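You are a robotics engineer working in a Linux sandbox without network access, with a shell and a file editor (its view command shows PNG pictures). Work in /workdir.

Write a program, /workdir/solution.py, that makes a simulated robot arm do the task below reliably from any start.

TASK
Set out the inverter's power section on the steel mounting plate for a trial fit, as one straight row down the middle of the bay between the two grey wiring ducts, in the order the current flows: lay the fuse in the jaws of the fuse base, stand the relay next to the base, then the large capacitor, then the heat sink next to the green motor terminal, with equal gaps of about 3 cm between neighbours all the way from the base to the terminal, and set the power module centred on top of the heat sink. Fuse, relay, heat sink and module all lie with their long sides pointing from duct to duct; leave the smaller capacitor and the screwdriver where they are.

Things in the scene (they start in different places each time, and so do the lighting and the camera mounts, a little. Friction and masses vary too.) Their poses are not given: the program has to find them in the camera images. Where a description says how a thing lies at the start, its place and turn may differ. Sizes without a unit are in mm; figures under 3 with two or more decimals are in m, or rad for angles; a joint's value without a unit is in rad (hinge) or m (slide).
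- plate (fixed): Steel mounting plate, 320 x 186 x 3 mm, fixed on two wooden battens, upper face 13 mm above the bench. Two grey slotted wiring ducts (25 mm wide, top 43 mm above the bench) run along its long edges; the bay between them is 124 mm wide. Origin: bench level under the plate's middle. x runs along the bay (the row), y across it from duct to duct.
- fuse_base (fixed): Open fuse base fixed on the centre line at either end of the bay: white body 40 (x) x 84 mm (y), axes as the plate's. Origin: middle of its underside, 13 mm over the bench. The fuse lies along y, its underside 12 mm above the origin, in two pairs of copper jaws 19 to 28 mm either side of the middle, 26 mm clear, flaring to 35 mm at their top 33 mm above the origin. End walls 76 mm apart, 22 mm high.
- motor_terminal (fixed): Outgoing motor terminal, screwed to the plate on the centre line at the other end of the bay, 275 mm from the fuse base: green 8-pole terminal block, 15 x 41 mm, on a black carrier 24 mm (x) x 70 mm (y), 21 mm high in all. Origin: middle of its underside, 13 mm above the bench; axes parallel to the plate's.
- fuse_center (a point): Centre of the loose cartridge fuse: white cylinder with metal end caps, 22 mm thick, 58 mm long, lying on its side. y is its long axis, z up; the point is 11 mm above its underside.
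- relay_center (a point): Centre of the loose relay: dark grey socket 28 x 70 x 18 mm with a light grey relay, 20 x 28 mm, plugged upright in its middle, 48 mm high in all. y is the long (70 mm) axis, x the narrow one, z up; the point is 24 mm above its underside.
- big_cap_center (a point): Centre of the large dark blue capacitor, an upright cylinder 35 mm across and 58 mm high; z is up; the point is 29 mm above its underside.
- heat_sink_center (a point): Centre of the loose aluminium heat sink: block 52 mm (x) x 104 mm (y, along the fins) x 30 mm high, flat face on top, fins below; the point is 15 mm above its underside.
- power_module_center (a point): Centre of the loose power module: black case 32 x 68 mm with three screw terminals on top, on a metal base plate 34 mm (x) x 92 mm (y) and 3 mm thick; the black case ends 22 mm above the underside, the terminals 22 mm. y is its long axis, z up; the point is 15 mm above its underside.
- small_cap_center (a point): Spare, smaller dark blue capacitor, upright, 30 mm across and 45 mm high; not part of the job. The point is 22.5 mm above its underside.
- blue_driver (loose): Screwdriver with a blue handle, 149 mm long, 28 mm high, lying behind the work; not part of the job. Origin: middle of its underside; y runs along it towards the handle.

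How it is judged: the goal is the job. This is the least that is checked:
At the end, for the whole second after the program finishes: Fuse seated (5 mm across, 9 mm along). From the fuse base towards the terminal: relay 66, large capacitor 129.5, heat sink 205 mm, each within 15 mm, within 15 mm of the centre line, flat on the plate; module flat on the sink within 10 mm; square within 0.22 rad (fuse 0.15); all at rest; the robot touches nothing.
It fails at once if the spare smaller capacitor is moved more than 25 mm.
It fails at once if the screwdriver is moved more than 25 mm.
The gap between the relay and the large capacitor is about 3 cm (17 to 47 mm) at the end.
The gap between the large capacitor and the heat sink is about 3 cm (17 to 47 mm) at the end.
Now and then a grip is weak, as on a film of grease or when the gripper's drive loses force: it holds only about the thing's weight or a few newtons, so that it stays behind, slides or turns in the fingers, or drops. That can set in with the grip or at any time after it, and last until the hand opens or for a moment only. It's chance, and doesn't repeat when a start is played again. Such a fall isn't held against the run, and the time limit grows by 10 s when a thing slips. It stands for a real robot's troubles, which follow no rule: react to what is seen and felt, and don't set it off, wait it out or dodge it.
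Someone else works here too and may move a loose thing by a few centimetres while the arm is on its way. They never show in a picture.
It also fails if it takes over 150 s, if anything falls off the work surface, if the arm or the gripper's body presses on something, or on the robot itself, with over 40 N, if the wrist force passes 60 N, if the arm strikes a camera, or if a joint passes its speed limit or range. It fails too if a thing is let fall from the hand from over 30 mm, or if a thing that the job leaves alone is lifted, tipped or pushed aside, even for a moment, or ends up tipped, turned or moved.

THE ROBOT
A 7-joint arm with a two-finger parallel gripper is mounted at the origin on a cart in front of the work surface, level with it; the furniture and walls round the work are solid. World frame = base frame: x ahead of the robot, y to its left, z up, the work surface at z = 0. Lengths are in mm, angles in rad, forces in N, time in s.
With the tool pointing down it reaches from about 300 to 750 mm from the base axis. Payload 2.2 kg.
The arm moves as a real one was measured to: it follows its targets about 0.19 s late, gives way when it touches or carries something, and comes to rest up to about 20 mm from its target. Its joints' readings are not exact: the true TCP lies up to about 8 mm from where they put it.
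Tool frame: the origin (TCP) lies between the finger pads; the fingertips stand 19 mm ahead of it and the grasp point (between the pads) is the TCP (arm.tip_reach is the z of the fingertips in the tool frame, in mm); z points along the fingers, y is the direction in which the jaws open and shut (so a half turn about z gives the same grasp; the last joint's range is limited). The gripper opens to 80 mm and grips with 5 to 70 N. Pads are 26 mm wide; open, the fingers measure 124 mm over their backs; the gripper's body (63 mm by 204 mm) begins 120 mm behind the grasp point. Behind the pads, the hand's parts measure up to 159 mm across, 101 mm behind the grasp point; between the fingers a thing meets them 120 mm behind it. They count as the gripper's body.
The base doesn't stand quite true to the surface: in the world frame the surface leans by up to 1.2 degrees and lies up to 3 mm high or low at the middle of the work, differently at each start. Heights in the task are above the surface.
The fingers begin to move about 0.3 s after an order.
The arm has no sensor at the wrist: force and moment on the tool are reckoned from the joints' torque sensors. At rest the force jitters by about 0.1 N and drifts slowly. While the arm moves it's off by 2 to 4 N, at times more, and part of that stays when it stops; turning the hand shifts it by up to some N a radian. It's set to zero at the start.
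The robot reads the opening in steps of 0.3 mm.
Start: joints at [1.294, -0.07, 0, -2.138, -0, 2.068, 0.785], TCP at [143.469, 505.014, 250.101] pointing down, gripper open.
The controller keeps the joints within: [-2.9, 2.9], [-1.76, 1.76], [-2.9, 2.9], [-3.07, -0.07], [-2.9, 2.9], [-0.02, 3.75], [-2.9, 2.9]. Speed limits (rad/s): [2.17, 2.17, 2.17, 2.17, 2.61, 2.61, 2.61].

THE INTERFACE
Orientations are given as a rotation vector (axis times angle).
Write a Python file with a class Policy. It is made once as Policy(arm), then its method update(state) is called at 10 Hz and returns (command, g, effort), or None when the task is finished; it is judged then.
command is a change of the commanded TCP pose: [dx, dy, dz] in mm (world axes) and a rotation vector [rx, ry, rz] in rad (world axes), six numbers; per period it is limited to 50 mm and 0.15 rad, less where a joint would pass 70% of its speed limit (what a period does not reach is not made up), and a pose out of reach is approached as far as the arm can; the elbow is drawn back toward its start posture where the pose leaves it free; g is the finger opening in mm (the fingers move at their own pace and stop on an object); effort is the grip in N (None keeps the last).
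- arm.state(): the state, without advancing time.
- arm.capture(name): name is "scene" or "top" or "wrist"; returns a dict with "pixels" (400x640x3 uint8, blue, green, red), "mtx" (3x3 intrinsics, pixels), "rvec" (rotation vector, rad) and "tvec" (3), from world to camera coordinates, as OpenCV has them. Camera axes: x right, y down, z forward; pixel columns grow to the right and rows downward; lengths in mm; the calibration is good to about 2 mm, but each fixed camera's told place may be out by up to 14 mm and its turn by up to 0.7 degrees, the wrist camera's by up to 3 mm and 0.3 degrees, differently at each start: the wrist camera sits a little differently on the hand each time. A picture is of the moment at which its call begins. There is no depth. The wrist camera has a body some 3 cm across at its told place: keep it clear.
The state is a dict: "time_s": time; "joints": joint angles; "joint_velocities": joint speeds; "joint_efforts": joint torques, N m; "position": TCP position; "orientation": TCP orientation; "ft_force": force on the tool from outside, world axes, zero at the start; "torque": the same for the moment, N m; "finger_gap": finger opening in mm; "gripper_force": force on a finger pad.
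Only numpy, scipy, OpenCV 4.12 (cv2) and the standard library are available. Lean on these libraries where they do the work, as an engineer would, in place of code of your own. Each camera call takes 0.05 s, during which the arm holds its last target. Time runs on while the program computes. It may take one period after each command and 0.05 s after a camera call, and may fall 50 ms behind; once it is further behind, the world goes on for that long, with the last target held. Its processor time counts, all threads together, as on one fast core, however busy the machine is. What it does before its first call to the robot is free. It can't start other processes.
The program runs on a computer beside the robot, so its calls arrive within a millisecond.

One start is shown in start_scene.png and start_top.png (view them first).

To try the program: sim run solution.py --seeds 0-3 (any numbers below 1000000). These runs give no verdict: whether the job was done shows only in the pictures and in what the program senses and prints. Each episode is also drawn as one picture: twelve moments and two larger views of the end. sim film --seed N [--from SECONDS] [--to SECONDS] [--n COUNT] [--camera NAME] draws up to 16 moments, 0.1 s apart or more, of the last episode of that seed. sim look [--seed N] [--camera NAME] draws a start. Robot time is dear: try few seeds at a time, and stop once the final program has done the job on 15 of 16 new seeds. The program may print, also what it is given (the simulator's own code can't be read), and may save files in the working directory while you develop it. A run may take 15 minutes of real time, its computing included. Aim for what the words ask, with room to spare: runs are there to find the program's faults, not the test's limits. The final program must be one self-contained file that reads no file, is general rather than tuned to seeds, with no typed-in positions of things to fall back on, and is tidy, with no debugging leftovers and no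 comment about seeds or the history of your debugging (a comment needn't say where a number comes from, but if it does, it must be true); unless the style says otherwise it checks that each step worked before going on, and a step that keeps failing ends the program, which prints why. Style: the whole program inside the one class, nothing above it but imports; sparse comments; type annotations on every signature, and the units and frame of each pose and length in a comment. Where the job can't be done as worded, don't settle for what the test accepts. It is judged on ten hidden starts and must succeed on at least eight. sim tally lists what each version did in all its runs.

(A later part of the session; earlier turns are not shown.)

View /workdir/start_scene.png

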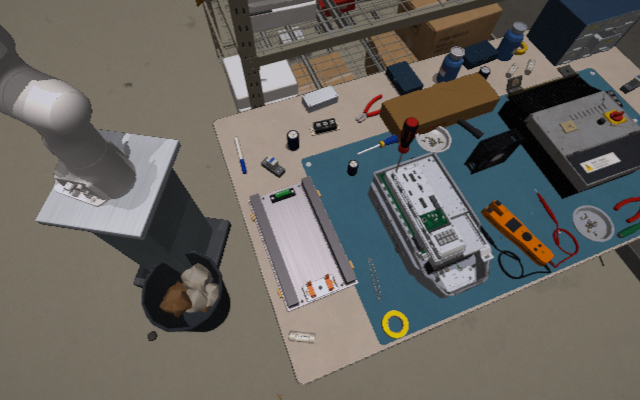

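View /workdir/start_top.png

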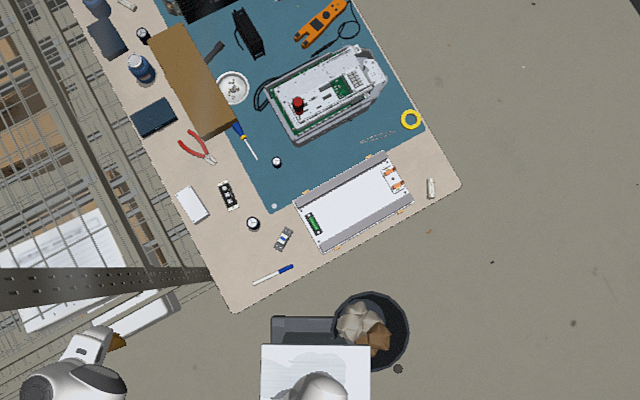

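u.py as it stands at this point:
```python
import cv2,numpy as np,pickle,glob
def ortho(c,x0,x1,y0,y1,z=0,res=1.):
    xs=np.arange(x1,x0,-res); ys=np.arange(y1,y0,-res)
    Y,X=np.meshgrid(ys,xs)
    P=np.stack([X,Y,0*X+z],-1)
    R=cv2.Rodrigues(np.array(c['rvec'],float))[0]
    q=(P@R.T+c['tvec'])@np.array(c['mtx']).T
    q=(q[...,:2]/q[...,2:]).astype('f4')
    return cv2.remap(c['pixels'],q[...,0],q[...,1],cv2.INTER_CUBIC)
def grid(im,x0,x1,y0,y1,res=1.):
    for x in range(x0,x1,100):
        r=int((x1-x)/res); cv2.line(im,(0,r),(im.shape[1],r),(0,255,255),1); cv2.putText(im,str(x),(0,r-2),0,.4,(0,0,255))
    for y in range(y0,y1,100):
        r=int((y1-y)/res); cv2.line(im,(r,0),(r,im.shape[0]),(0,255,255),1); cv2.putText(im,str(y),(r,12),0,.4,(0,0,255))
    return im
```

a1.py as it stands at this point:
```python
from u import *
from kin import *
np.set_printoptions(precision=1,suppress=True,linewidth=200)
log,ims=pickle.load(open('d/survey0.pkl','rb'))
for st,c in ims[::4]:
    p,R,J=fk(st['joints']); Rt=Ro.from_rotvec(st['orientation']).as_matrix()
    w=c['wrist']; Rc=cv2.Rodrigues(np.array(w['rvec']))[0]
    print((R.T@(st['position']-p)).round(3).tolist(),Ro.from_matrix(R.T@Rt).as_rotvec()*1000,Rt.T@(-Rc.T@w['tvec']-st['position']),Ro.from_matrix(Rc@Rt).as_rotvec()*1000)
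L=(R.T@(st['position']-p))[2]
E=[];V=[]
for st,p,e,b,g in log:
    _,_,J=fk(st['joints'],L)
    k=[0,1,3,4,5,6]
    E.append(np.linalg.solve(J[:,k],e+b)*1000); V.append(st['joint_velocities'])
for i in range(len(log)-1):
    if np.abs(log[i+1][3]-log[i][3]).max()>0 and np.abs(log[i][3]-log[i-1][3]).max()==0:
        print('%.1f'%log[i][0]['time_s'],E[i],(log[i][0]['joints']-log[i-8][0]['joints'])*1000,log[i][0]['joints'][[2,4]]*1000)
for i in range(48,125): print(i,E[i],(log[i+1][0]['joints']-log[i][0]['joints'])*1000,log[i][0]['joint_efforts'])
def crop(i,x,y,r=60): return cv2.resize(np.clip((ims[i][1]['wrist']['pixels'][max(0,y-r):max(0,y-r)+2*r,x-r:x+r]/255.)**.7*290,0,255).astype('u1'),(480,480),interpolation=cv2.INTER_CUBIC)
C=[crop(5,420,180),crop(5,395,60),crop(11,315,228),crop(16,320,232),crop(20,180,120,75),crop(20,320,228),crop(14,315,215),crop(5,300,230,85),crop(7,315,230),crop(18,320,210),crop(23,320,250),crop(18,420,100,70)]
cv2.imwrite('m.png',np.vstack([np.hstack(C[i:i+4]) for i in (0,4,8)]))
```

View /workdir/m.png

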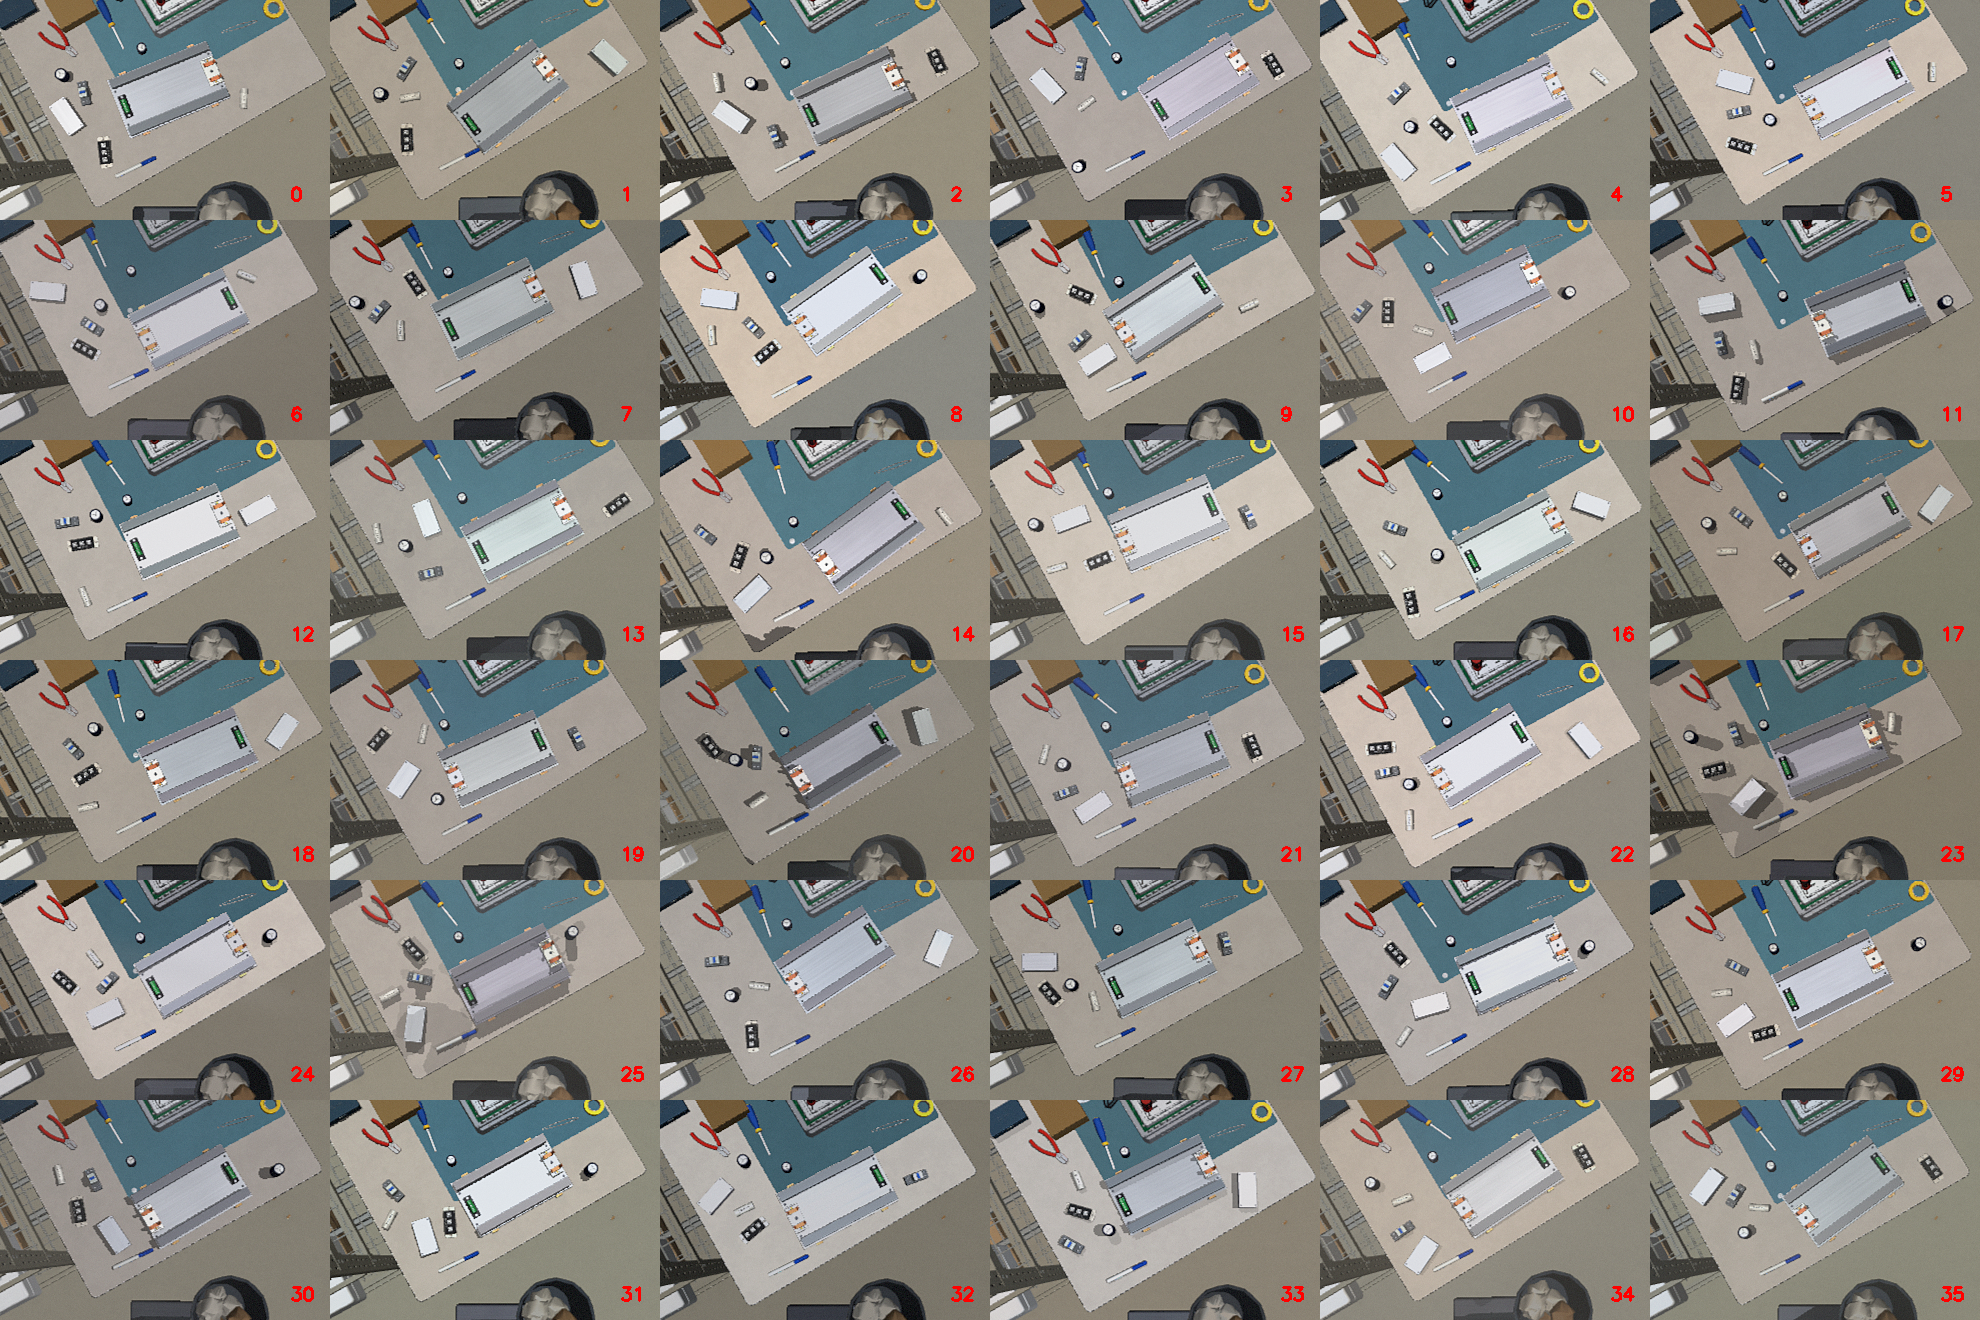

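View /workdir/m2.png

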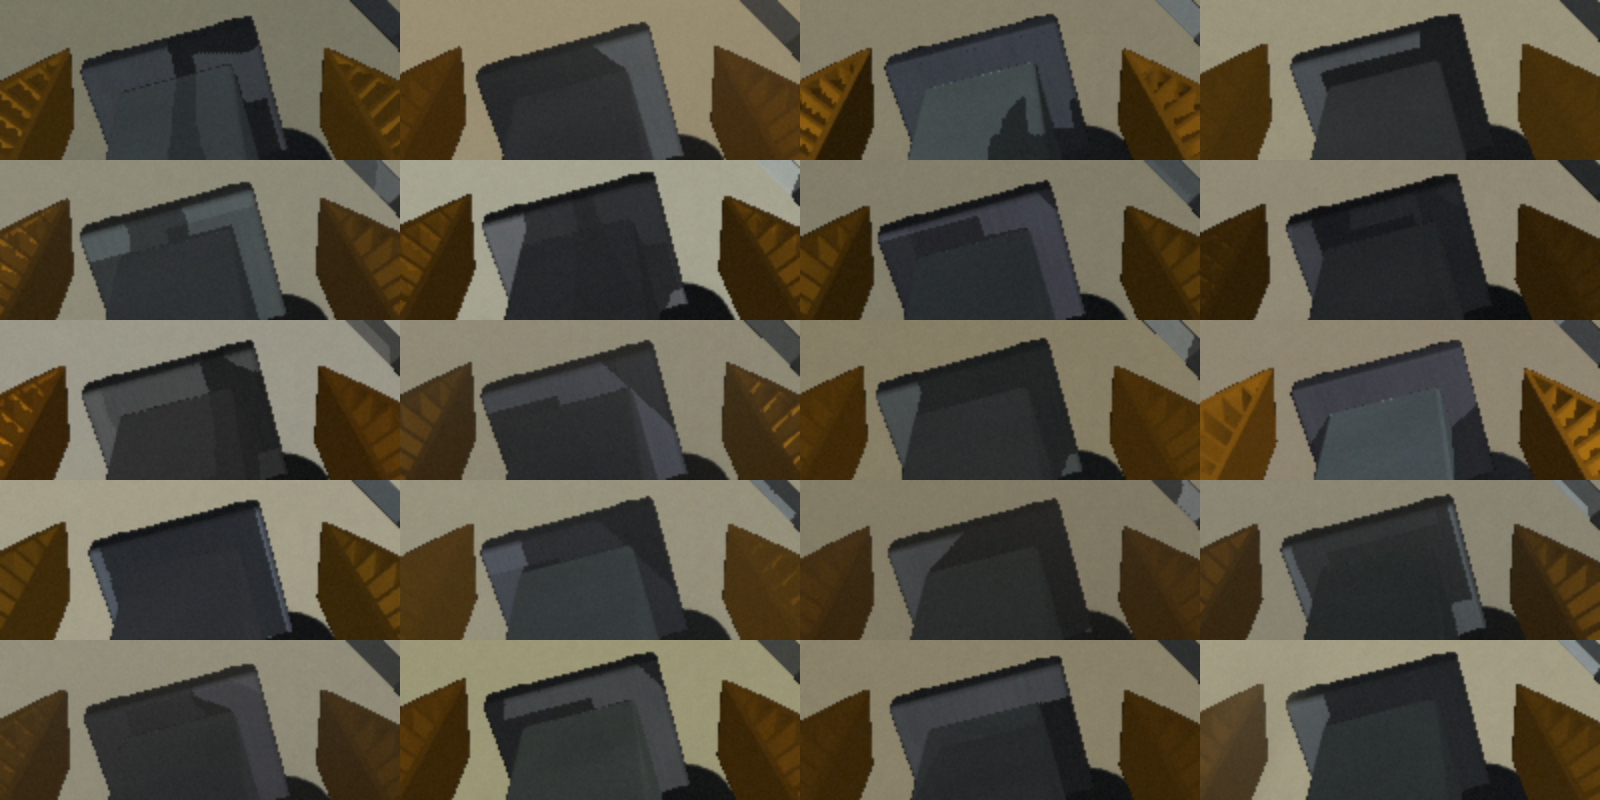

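```bash
cd /workdir; mkdir -p src; cat > src/b_vision.py <<'E'
    # ------------------------------------------------------------ geometry

    @staticmethod
    def pose(x: float = 0, y: float = 0, z: float = 0, yaw: float = 0,
             pitch: float = 0, roll: float = 0) -> np.ndarray:
        out = np.eye(4)
        out[:3, :3] = Rotation.from_euler("ZYX", [yaw, pitch, roll]).as_matrix()
        out[:3, 3] = x, y, z
        return out

    @staticmethod
    def shifted(pose: np.ndarray, step: np.ndarray) -> np.ndarray:
        out = np.eye(4)
        out[:3, :3] = cv2.Rodrigues(np.array(step[3:], float))[0] @ pose[:3, :3]
        out[:3, 3] = pose[:3, 3] + step[:3]
        return out

    @staticmethod
    def step_between(start: np.ndarray, end: np.ndarray) -> np.ndarray:
        turn = Rotation.from_matrix(end[:3, :3] @ start[:3, :3].T).as_rotvec()
        return np.r_[end[:3, 3] - start[:3, 3], turn]

    @staticmethod
    def apply(pose: np.ndarray, points: np.ndarray) -> np.ndarray:
        return points @ pose[:3, :3].T + pose[:3, 3]

    @staticmethod
    def heading(vector: np.ndarray) -> float:
        return float(np.arctan2(vector[1], vector[0]))

    @staticmethod
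    def wrap(angle: float, period: float = 2 * np.pi) -> float:
        return (angle + period / 2) % period - period / 2

    # ------------------------------------------------------------ edge models
    # One row per edge sample, in the thing's frame: point (mm), tangent, the normals of
    # the two faces that meet there, and a flag for edges that show only as an outline.

    @staticmethod
    def box_edges(box: Sequence[float], pitch: float) -> np.ndarray:
        x, y, width, length, bottom, top = box
        centre = np.array([x, y, (bottom + top) / 2])
        half = np.array([width, length, top - bottom]) / 2
        axes, rows = np.eye(3), []
        for a, sb, sc in product(range(3), (-1, 1), (-1, 1)):
            b, c = (a + 1) % 3, (a + 2) % 3
            first, second = sb * axes[b], sc * axes[c]
            if top == bottom:
                if first[2] + second[2] <= 0:
                    continue
                normals = np.r_[axes[2], axes[2]]
            else:
                normals = np.r_[first, second]
            count = int(round(2 * half[a] / pitch))
            for i in range(count):
                along = ((2 * i + 1) / count - 1) * axes[a]
                rows.append(np.r_[centre + half * (along + first + second), axes[a], normals, 0])
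        return np.array(rows).reshape(-1, 13)

    @staticmethod
    def ring_edges(centre: Sequence[float], axis: Sequence[float], radius: float,
                   kind: str) -> np.ndarray:
        """kind: "rim" of a cylinder, "disc" drawn on a face, or "band" round a side."""
        u, v = null_space([axis]).T
        rows = []
        for angle in np.linspace(0, 2 * np.pi, max(8, int(2 * radius)), endpoint=False):
            out = np.cos(angle) * u + np.sin(angle) * v
            rows.append(np.r_[centre + radius * out, np.cross(axis, out),
                              axis if kind == "disc" else out, out if kind == "band" else axis, 0])
        return np.array(rows)

    def cylinder_edges(self, centre: Sequence[float], axis: Sequence[float], radius: float,
                       length: float) -> np.ndarray:
        axis = np.array(axis, float)
        u, v = null_space([axis]).T
        rows = [self.ring_edges(centre + s * axis * length / 2, s * axis, radius, "rim") for s in (-1, 1)]
        for angle in np.arange(24) * np.pi / 12:
            before, out, after = (np.cos(angle + d) * u + np.sin(angle + d) * v
                                  for d in (-np.pi / 24, 0, np.pi / 24))
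            rows += [np.r_[centre + radius * out + s * axis, axis, before, after, 1]
                     for s in np.arange(2 - length / 2, length / 2, 3)]
        return np.vstack(rows)

    def build_models(self) -> dict[str, np.ndarray]:
        up, along, signs = (0, 0, 1), (0, 1, 0), list(product((-1, 1), repeat=2))
        parts = {name: [self.box_edges(box, 3) for box in self.BOXES[name]]
                 for name in ("relay", "sink", "module")}
        parts["relay"] += [self.box_edges((0, 0, 17, 8, 48, 48), 3)]
        parts["relay"] += [self.ring_edges((6.5 * a, 25 * b, 19), up, 2.7, "disc") for a, b in signs]
        parts["sink"] += [self.ring_edges((21 * a, 46 * b, 30), up, 2.1, "disc") for a, b in signs]
        parts["module"] += [self.box_edges((0, y, 12, 12, 22, 22), 4) for y in (-20, 0, 20)]
        parts["fuse"] = [self.cylinder_edges((0, 0, 11), along, 11, 58)]
        parts["fuse"] += [self.ring_edges((0, y, 11), along, 11, "band") for y in (-16, 16)]
        for name, radius, height in (("capacitor", 17.5, 58), ("spare", 15, 45)):
            parts[name] = [self.cylinder_edges((0, 0, height / 2), up, radius, height),
                           self.ring_edges((0, 0, height), up, 0.77 * radius, "disc")]
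        parts["plate"] = [self.box_edges(box, 12 if box[2] > 100 else 4) for box in self.BOXES["plate"]]
        parts["plate"] += [self.box_edges((0, y, 29, 9, 12, 12), 3) for y in (-23.5, 23.5)]
        parts["plate"] += [self.ring_edges((0, 0, 10), up, 4.3, "disc")]
        return {name: np.vstack(rows) for name, rows in parts.items()}

    def bounds(self, name: str) -> tuple[np.ndarray, np.ndarray]:
        """Low and high corners of each of a thing's boxes: mm, its own frame."""
        b = np.array(self.BOXES[name], float)
        return np.c_[b[:, :2] - b[:, 2:4] / 2, b[:, 4]], np.c_[b[:, :2] + b[:, 2:4] / 2, b[:, 5]]

    def corners(self, name: str, pose: np.ndarray) -> np.ndarray:
        """Boxes x 8 x 3: mm, in the frame that pose is given in."""
        low, high = self.bounds(name)
        pick = np.array(list(product((False, True), repeat=3)))
        return self.apply(pose, np.where(pick, high[:, None], low[:, None]))

    def centre(self, name: str, pose: np.ndarray) -> np.ndarray:
        return self.apply(pose, np.array([0, 0, self.BOXES[name][-1][5] / 2]))

    # ------------------------------------------------------------ vision

    def view(self, camera: str = "wrist") -> dict:
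        """A picture with its projection (world mm to pixels) and its map of edge directions."""
        state = self.arm.state()
        shot = self.arm.capture(camera)
        tool = self.shifted(np.eye(4), np.r_[state["position"], state["orientation"]])
        to_camera = self.shifted(np.eye(4), np.r_[np.ravel(shot["tvec"]), np.ravel(shot["rvec"])])
        to_camera[:3, 3] += self.camera_shift[camera]
        view = {"pixels": shot["pixels"], "mtx": np.array(shot["mtx"]), "to_camera": to_camera, "tool": tool,
                "matrix": shot["mtx"] @ to_camera[:3], "eye": np.linalg.inv(to_camera)[:3, 3]}
        clear = np.zeros(shot["pixels"].shape[:2], np.uint8)
        clear[3:-3, 3:-3] = 1
        if camera == "wrist":
            for side in (-1, 1):
                finger = [(s * half, side * (state["finger_gap"] / 2 + y), z)
                          for z, half, thick in self.FINGER for s in (-1, 1) for y in (-1.5, thick + 1.5)]
                outline = self.project(view, self.apply(tool, np.array(finger)))
                cv2.fillConvexPoly(clear, cv2.convexHull(outline.round().astype(np.int32)), 0)
        # Edges of log brightness and of hue keep their strength inside the arm's shadow.
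        log = cv2.log(cv2.GaussianBlur(shot["pixels"].astype(np.float32), (0, 0), 0.7) + 12)
        mixed = cv2.transform(log, np.array([[0.33, 0.34, 0.33], [0, -1, 1], [0.7, -0.35, -0.35]]))
        gx, gy = (cv2.Scharr(mixed, -1, *d, scale=1 / 32) for d in ((1, 0), (0, 1)))
        xx, yy, xy = (cv2.transform(p, np.ones((1, 3))) for p in (gx * gx, gy * gy, gx * gy))
        size = np.sqrt(xx + yy) + 1e-6
        view["tensor"] = cv2.merge([xx, yy, xy])
        scale = clear / (size * (size + 0.025))
        view["edges"] = cv2.merge([(xx - yy) * scale, 2 * xy * scale])
        view["colour"], view["clear"] = mixed, clear
        return view

    @staticmethod
    def project(view: dict, points: np.ndarray) -> np.ndarray:
        image = points @ view["matrix"][:, :3].T + view["matrix"][:, 3]
        return image[..., :2] / np.maximum(image[..., 2:], 1)

    @staticmethod
    def unproject(view: dict, pixels: np.ndarray, height: float) -> np.ndarray:
        """World points (mm) seen at the pixels, at world z = height."""
        rays = np.c_[pixels, np.ones(len(pixels))] @ np.linalg.inv(view["matrix"][:, :3]).T
        return view["eye"] + rays * (height - view["eye"][2]) / rays[:, 2:]

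    @staticmethod
    def sample(image: np.ndarray, pixels: np.ndarray) -> np.ndarray:
        grid = pixels.astype(np.float32).reshape(len(pixels), -1, 2)
        return cv2.remap(image, grid, None, cv2.INTER_LINEAR).reshape(pixels.shape[:-1] + image.shape[2:])

    def calibrate_wrist(self) -> bool:
        """Correct the wrist camera's place from where it sees the fingertips' corners."""
        view = self.view()
        gap = self.state["finger_gap"]
        tips = self.apply(view["tool"], np.array([(self.TIP_X, s * gap / 2, self.TIP) for s in (-1, 1)]))
        smooth = cv2.GaussianBlur(view["pixels"].astype(np.float32), (0, 0), 0.6)
        orange = smooth[..., 2] - 2 * smooth[..., 0]
        seen = []
        for (u, v), inward in zip(self.project(view, tips), (1, -1)):
            offsets = np.arange(-36, 36, 0.25)
            grid = np.stack(np.meshgrid(u + inward * offsets, v + offsets), -1)
            mask = self.sample(orange, grid) > 0
            if not 0.1 < mask.mean() < 0.4:
                return False
            edge = np.median(mask.shape[1] - np.argmax(mask[200:240, ::-1], axis=1))
            columns = np.arange(-60, -12) + int(edge)
            slope, intercept = siegelslopes(np.argmax(mask[:, columns], axis=0), columns)
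            seen.append((u + inward * (edge / 4 - 36), v + (slope * edge + intercept) / 4 - 36, 1))
        rays = np.array(seen) @ np.linalg.inv(view["mtx"]).T
        middle = rays.mean(0) * (gap + self.TIP_GAP) / np.linalg.norm(rays[1] - rays[0])
        shift = middle - self.apply(view["to_camera"], tips.mean(0))
        if np.linalg.norm(shift) > 7:
            return False
        self.camera_shift["wrist"] = shift
        return True

    def hidden_by(self, name: str, pose: np.ndarray, points: np.ndarray, eye: np.ndarray) -> np.ndarray:
        """Which world points the thing's boxes hide from the eye."""
        inverse = np.linalg.inv(pose)
        start = self.apply(inverse, points)[:, None]
        ray = self.apply(inverse, eye) - start + 1e-9
        low, high = self.bounds(name)
        a, b = (low + 0.3 - start) / ray, (high - 0.3 - start) / ray
        return np.maximum(np.minimum(a, b).max(2), 0).__lt__(np.maximum(a, b).min(2)).any(1)

    def visible(self, view: dict, name: str, pose: np.ndarray, alone: bool = False
                ) -> tuple[np.ndarray, np.ndarray, np.ndarray, float]:
        """Edge samples that show: world points, pixels, image normals, and their share of
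        those that would show if nothing else were in the way."""
        model = self.models[name]
        sight = self.apply(np.linalg.inv(pose), view["eye"]) - model[:, :3]
        first, second = (sight * model[:, 6:9]).sum(1) > 0, (sight * model[:, 9:12]).sum(1) > 0
        model = model[np.where(model[:, 12] > 0, first ^ second, first | second)]
        points = self.apply(pose, model[:, :3])
        keep = np.ones(len(points), bool)
        if name not in self.ROUND:
            keep = ~self.hidden_by(name, pose, points, view["eye"])
        total = keep.sum()
        pixels = self.project(view, points)
        if not alone:
            keep &= self.sample(view["clear"], pixels) > 0
            for other, where in self.things.items():
                if other != name and ("plate" in (name, other) or np.linalg.norm((where - pose)[:3, 3]) < 130):
                    keep &= ~self.hidden_by(other, where, points, view["eye"])
        points, pixels = points[keep], pixels[keep]
        tangent = self.project(view, points + model[keep, 3:6] @ pose[:3, :3].T) - pixels
        normals = tangent[:, ::-1] * (1, -1) / (np.linalg.norm(tangent, axis=1, keepdims=True) + 1e-9)
        return points, pixels, normals, keep.sum() / total

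    @staticmethod
    def doubled(normals: np.ndarray) -> np.ndarray:
        x, y = normals.T
        return np.c_[x * x - y * y, 2 * x * y].astype(np.float32)

    def support(self, view: dict, name: str, pose: np.ndarray) -> float:
        """How well the picture's edges bear out a pose, from 0 to 1."""
        _, pixels, normals, share = self.visible(view, name, pose)
        if len(pixels) < 15:
            return 0.0
        agreement = (self.sample(view["edges"], pixels) * self.doubled(normals)).sum(1)
        return float(agreement.mean() * min(1, share / 0.6) ** 0.5)

    def refine(self, views: Sequence[dict], name: str, start: np.ndarray, spread: Sequence[float],
               reaches: Sequence[float] = (4, 3, 2, 1.5, 1.5)) -> np.ndarray:
        """Pull the model's edges onto the pictures' edges, searching `reaches` pixels each round.
        spread: how far the pose may be from start, as a step (mm, rad; world axes)."""
        pose, prior = start, np.diag(1 / np.square(spread, dtype=float))
        for reach in reaches:
            lhs, rhs = prior.copy(), prior @ self.step_between(pose, start)
            offsets = np.arange(-reach - 0.5, reach + 0.6, 0.5)
            for view in views:
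                points, pixels, normals, _ = self.visible(view, name, pose)
                if len(points) < 15:
                    continue
                nx, ny = normals.T
                tensor = self.sample(view["tensor"], pixels[:, None] + offsets[:, None] * normals[:, None])
                across = np.maximum(np.einsum("nkc,nc->nk", tensor, np.c_[nx * nx, ny * ny, 2 * nx * ny]), 0)
                aligned = (across / (tensor[..., 0] + tensor[..., 1] + 1e-9))[:, 1:-1] ** 3
                size = np.sqrt(across)
                left, mid, right = size[:, :-2], size[:, 1:-1], size[:, 2:]
                merit = ((mid >= left) & (mid > right)) * aligned * mid ** 2 / (mid ** 2 + 0.02 ** 2)
                merit = merit / (1 + (2 * offsets[1:-1] / reach) ** 2)
                best = np.arange(len(points)), merit.argmax(1)
                peak = offsets[1:-1] + 0.25 * (right - left) / np.maximum(2 * mid - left - right, 1e-6)
                matrix = view["matrix"]
                depth = points @ matrix[2, :3] + matrix[2, 3]
                pull = normals @ matrix[:2, :3] - (normals * pixels).sum(1)[:, None] * matrix[2, :3]
                pull /= depth[:, None]
                jacobian = np.c_[pull, np.cross(points - pose[:3, 3], pull)]
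                weighted = jacobian.T * merit[best]
                lhs += weighted @ jacobian
                rhs += weighted @ peak[best]
            pose = self.shifted(pose, np.linalg.solve(lhs, rhs))
        return pose

    def scan(self, view: dict, name: str, starts: Sequence[np.ndarray], shifts: np.ndarray,
             count: int) -> list[np.ndarray]:
        """The best few distinct poses among every start moved by every shift (world mm)."""
        if "soft" not in view:
            view["soft"] = cv2.GaussianBlur(view["edges"], (0, 0), 1.0)
        moves = (shifts @ view["matrix"][:, :3].T).astype(np.float32)
        found = []
        for start in starts:
            points, _, normals, _ = self.visible(view, name, start, alone=True)
            pick = np.linspace(0, len(points) - 1, min(len(points), 72)).astype(int)
            base = (points[pick] @ view["matrix"][:, :3].T + view["matrix"][:, 3]).astype(np.float32)
            u, v, w = (moves[:, None, i] + base[:, i] for i in range(3))
            edges = cv2.remap(view["soft"], u / w, v / w, cv2.INTER_NEAREST)
            scores = edges.reshape(len(shifts), -1) @ self.doubled(normals[pick]).ravel()
            for _ in range(count if len(starts) == 1 else 3):
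                best = scores.argmax()
                found.append((scores[best], self.shifted(start, np.r_[shifts[best], 0, 0, 0])))
                scores[np.abs(shifts - shifts[best]).max(1) < 8] = -np.inf
        chosen = []
        for _, pose in sorted(found, key=lambda item: -item[0]):
            if all(np.abs(pose - other)[:3, 3].max() > 6 or np.abs(pose - other)[:3, :3].max() > 0.3
                   for other in chosen):
                chosen.append(pose)
            if len(chosen) == count:
                break
        return chosen

    @staticmethod
    def disc(radius: float, pitch: float) -> np.ndarray:
        """Level shifts on a grid, mm."""
        line = np.arange(-(radius // pitch), radius // pitch + 1) * pitch
        grid = np.stack(np.meshgrid(line, line, [0.0]), -1).reshape(-1, 3)
        return grid[np.linalg.norm(grid, axis=1) <= radius]

E
cat > src/a_head.py <<'E'
from itertools import product
from typing import Any, Callable, Generator, Optional, Sequence

import cv2
import numpy as np
from scipy.linalg import null_space
from scipy.spatial.transform import Rotation
from scipy.stats import siegelslopes


class Policy:
    BOXES = {
        "fuse": [(0, 0, 22, 58, 0, 22)],
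        "relay": [(0, 0, 28, 70, 0, 18), (0, 0, 20, 28, 18, 48)],
        "sink": [(0, 0, 52, 104, 0, 30)],
        "capacitor": [(0, 0, 35, 35, 0, 58)],
        "module": [(0, 0, 34, 92, 0, 3), (0, 0, 32, 68, 3, 22)],
        "spare": [(0, 0, 30, 30, 0, 45)],
        "plate": [(139, 0, 320, 186, -3, 0), (139, -74.5, 316, 25, 0, 30), (139, 74.5, 316, 25, 0, 30),
                  (0, 0, 40, 84, 0, 10), (275, 0, 24, 70, 0, 4), (275, 0, 15, 41, 4, 21)],
    }
    ROUND = ("fuse", "capacitor", "spare")
    TIP, TIP_X, TIP_GAP = 19.0, 11.0, 0.0
    FINGER = [(19, 12, 2), (-3, 13, 13), (-28, 14, 23), (-68, 16, 33), (-101, 17, 40)]
    def __init__(self, arm):
        self.arm=arm; self.models=self.build_models(); self.things={}
        self.camera_shift={n:np.zeros(3) for n in ('wrist','top','scene')}

E
cat > off.py <<'E'
from u import *
import time
np.set_printoptions(precision=2,suppress=True,linewidth=200)
class Fake:
    tip_reach=19.
    def set(s,st,c): s.st=st; s.c=c
    def state(s): return s.st
    def capture(s,n): return s.c[n]
def draw(P,v,items,centre=None,r=60,size=480):
    im=np.clip((v['pixels']/255.)**.7*280,0,255).astype('u1')
    if centre is None: k=size/400; x0=y0=0; W=(int(640*k),size)
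    else: c=P.project(v,centre); k=size/(2*r); x0,y0=c-r; W=(size,size)
    im=cv2.warpAffine(im,np.array([[k,0,-k*x0],[0,k,-k*y0]],float),W,flags=cv2.INTER_CUBIC)
    for n,T in items:
        for p in P.visible(v,n,T)[1]: cv2.circle(im,tuple(((p-(x0,y0))*k).round().astype(int).tolist()),1 if k>2 else 0,(0,0,255),-1)
    return im
def sheet(C,n,f='m.png'):
    C=C+[0*C[0]]*(-len(C)%n); cv2.imwrite(f,np.vstack([np.hstack(C[i:i+n]) for i in range(0,len(C),n)]))
def show(T):
    from scipy.spatial.transform import Rotation
    return f"{T[:3,3].round(1)} {Rotation.from_matrix(T[:3,:3]).as_euler('ZYX').round(3).tolist()}"
E
cat > t1.py <<'E'
from off import *
exec(open('src/a_head.py').read()+open('src/b_vision.py').read())
log,ims=pickle.load(open('d/survey0.pkl','rb'))
A=Fake(); P=Policy(A); S=[]
for s in list(range(20))[::-1]:
    st,c=ims[0]; A.set(st,{'wrist':dict(c['wrist'],pixels=cv2.imread(f'looks/wrist_{s}.png'))}); P.state=st
    P.camera_shift['wrist']=np.zeros(3); ok=P.calibrate_wrist(); v=P.view(); S.append(P.camera_shift['wrist']); print(s,ok,S[-1],(v['to_camera']@v['tool'])[:3,:3].T@S[-1])
print(np.mean(S,0),np.std(S,0))
for i in (0,1,4,10,17):
    A.set(*ims[i]); P.state=ims[i][0]; P.camera_shift['wrist']=np.zeros(3); print(P.calibrate_wrist(),P.camera_shift['wrist'],P.state['finger_gap'])
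P.camera_shift['wrist']=S[-1]-np.mean(S,0)
V=[]
t=time.time()
for st,c in ims: A.set(st,c); V.append(P.view())
print('view',(time.time()-t)/len(V))
C=[]
for n,(x,y,yaw),idx in [('sink',(505,330,.55),(3,4,5,10,12)),('relay',(578,285,.2),(3,4,5,6,7,14)),('capacitor',(625,345,0),(3,4,5,6,8,9)),('module',(400,222,.1),(2,3,4,10,11,12)),('fuse',(560,-187,0),(17,18,19,20,22))]:
    for i in idx:
        t=time.time()
        c=P.scan(V[i],n,[P.pose(x,y,0,a) for a in (np.arange(24)*np.pi/24 if n!='capacitor' else [0])],P.disc(50,2.5),4); t1=time.time()
        c=[P.refine([V[i]],n,T,(9,9,15,.003,.003,.2)) for T in c]; sc=[P.support(V[i],n,T) for T in c]; T=c[np.argmax(sc)]
        print(n,i,show(T),np.array(sc),'%.2f %.2f'%(t1-t,time.time()-t1))
        if i in idx[2:5]: C.append(draw(P,V[i],[(n,T)],P.centre(n,T),85 if n=='sink' else 60,400))
    print('  all',show(P.refine([V[i] for i in idx],n,T,(9,9,15,.003,.003,.2))))
sheet(C,5)
C=[]
for i in (3,13,14,15,16,17,18,20):
    T=P.scan(V[i],'plate',[P.pose(640,-92,13,a) for a in np.arange(1.85,2.05,.01)],P.disc(20,2),1)[0]
    T=P.refine([V[i]],'plate',T,(9,9,15,.03,.03,.2),(5,4,3,3,2,2,1.5,1.5)); print(i,show(T),P.support(V[i],'plate',T))
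    if i in (14,16,18,20): C.append(draw(P,V[i],[('plate',T)],T[:3,3] if i!=14 else P.apply(T,np.array([275,0,0])),130,900))
sheet(C,2,'m2.png')
E
OMP_NUM_THREADS=1 python3 t1.py
```

View /workdir/m.png

View /workdir/m2.png

```text
19 False [0. 0. 0.] [0. 0. 0.]
18 True [-0.44  1.29  0.2 ] [-1.3  -0.44 -0.17]
17 True [-1.28 -2.29 -0.  ] [ 2.2  -1.28  0.63]
16 True [-1.38  1.44 -1.94] [-0.85 -1.38 -2.26]
15 True [-3.75 -0.45 -1.94] [ 0.96 -3.75 -1.74]
14 True [-0.31  0.46  0.79] [-0.66 -0.31  0.63]
13 True [ 0.77 -0.55  0.99] [0.26 0.77 1.1 ]
12 True [-1.33 -1.32 -0.58] [ 1.43 -1.33 -0.2 ]
11 True [0.37 0.54 3.19] [-1.4   0.37  2.91]
10 True [-2.79  0.06  4.41] [-1.27 -2.79  4.22]
9 True [ 0.3  -0.58 -0.78] [ 0.77  0.3  -0.59]
8 True [-1.83 -0.03  1.98] [-0.51 -1.83  1.91]
7 True [-1.63 -0.47  0.98] [ 0.18 -1.63  1.07]
6 True [-0.01 -0.29 -0.39] [ 0.39 -0.01 -0.29]
5 True [-0.28 -3.2   3.19] [ 2.2  -0.28  3.94]
4 True [-0.85 -1.89  2.78] [ 1.05 -0.85  3.19]
3 True [-0.79 -0.8   0.79] [ 0.55 -0.79  0.98]
2 True [-0.45  0.7   2.38] [-1.33 -0.45  2.1 ]
1 True [-2.95  0.3   1.98] [-0.83 -2.95  1.82]
0 True [-0.15  0.75  0.78] [-0.94 -0.15  0.55]
[-0.94 -0.32  0.94] [1.16 1.14 1.67]
True [-0.15  0.75  0.78] 80.388
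True [-0.2   0.5   2.79] 79.884
True [-0.18  0.69  1.39] 79.884
True [-0.15  0.81  0.79] 79.884
True [-0.04  0.69  2.79] 79.884
view 0.011319465637207031
sink 3 [502.2 334.4   9.9] [2.206, -0.0, -0.0] [0.69 0.37 0.37 0.25] 0.03 0.02
sink 4 [500.8 335.2   9. ] [2.205, -0.0, -0.0] [0.68 0.34 0.25 0.15] 0.02 0.01
sink 5 [496.4 333.2   5.5] [2.22, -0.0, -0.0] [0.41 0.27 0.2  0.13] 0.03 0.02
sink 10 [500.8 337.3  11.8] [2.209, -0.001, -0.002] [0.74 0.24 0.35 0.2 ] 0.03 0.02
sink 12 [500.8 336.5  11. ] [2.212, -0.001, -0.001] [0.8  0.36 0.38 0.32] 0.03 0.02
  all [501.  336.3  11.8] [2.207, -0.005, -0.006]
relay 3 [572.1 286.2  10.8] [1.805, 0.0, -0.001] [0.68 0.3  0.36 0.12] 0.03 0.02
relay 4 [570.6 284.6   0.7] [1.804, 0.001, 0.001] [0.59 0.22 0.27 0.31] 0.04 0.02
relay 5 [570.7 286.3   6.1] [1.809, 0.003, -0.002] [0.62 0.25 0.29 0.25] 0.03 0.01
relay 6 [570.5 287.1   7.5] [1.806, -0.0, -0.001] [0.64 0.37 0.39 0.23] 0.03 0.02
relay 7 [569.9 287.2   7.5] [1.812, -0.0, -0.001] [0.71 0.37 0.28 0.19] 0.03 0.01
relay 14 [568.3 290.2   1.6] [1.821, -0.002, 0.001] [0.57 0.26 0.18 0.2 ] 0.03 0.01
  all [569.  289.4   4.3] [1.822, -0.005, 0.002]
capacitor 3 [624.3 350.9   1.7] [0.02, -0.001, 0.001] [0.91 0.46 0.26 0.2 ] 0.00 0.01
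capacitor 4 [622.8 350.3   7.4] [-0.307, -0.002, 0.003] [0.9  0.33 0.3  0.18] 0.00 0.01
capacitor 5 [622.1 350.7   8.4] [-0.309, -0.002, 0.003] [0.87 0.28 0.29 0.23] 0.00 0.01
capacitor 6 [621.2 351.1   7.1] [-0.083, -0.003, 0.003] [0.88 0.25 0.31 0.06] 0.00 0.01
capacitor 8 [620.8 349.7   7.2] [0.019, -0.001, 0.001] [0.84 0.34 0.23 0.23] 0.00 0.01
capacitor 9 [620.7 349.8   8.3] [0.041, -0.001, 0.002] [0.83 0.31 0.33 0.23] 0.00 0.01
  all [622.  350.5   9.8] [-0.043, -0.004, 0.007]
module 2 [399.2 223.    6.1] [1.714, -0.001, -0.001] [0.74 0.42 0.45 0.48] 0.03 0.02
module 3 [394.7 219.9  -2.3] [1.72, 0.0, -0.0] [0.72 0.49 0.51 0.43] 0.03 0.02
module 4 [392.5 217.4  -1.2] [1.714, 0.0, 0.001] [0.57 0.38 0.41 0.34] 0.02 0.02
module 10 [397.3 224.2   8.1] [1.719, -0.0, -0.0] [0.75 0.46 0.43 0.47] 0.02 0.01
module 11 [396.1 224.4   5.5] [1.724, 0.001, -0.002] [0.75 0.5  0.41 0.32] 0.03 0.02
module 12 [394.8 223.8   2. ] [1.715, -0.001, -0.001] [0.71 0.47 0.37 0.29] 0.03 0.02
  all [397.2 223.7   7.3] [1.715, -0.001, -0.006]
fuse 17 [ 557.1 -190.     0.6] [1.524, -0.0, 0.0] [0.53 0.34 0.3  0.31] 0.02 0.01
fuse 18 [ 558.6 -195.7    0.6] [1.5, -0.0, -0.0] [0.39 0.27 0.23 0.21] 0.02 0.01
fuse 19 [ 563.5 -192.9   -0.4] [1.531, -0.0, -0.0] [0.46 0.33 0.24 0.25] 0.03 0.01
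fuse 20 [ 556.9 -189.4    1.3] [1.529, -0.0, 0.0] [0.56 0.34 0.28 0.24] 0.03 0.01
fuse 22 [ 557.1 -189.5    1.6] [1.533, -0.0, 0.0] [0.54 0.29 0.31 0.22] 0.03 0.01
  all [ 558.2 -189.6    4.7] [1.529, -0.0, -0.001]
3 [640.9 -91.   17.4] [1.969, -0.019, -0.002] 0.6321813464164734
13 [639.3 -93.2  18. ] [1.972, -0.006, 0.001] 0.6217804551124573
14 [640.3 -90.1  14.8] [1.975, -0.023, 0.004] 0.5641254186630249
15 [638.4 -95.   21.5] [1.973, 0.013, -0.009] 0.6180405616760254
16 [638.  -93.6  14. ] [1.972, -0.024, 0.001] 0.4434182071503967
17 [637.5 -95.4  19.3] [1.971, -0.012, 0.009] 0.6455143094062805
18 [639.5 -97.1  17.2] [1.981, 0.029, -0.011] 0.415698996847361
20 [636.5 -93.1  15.6] [1.975, -0.005, 0.007] 0.47618413312008756
```

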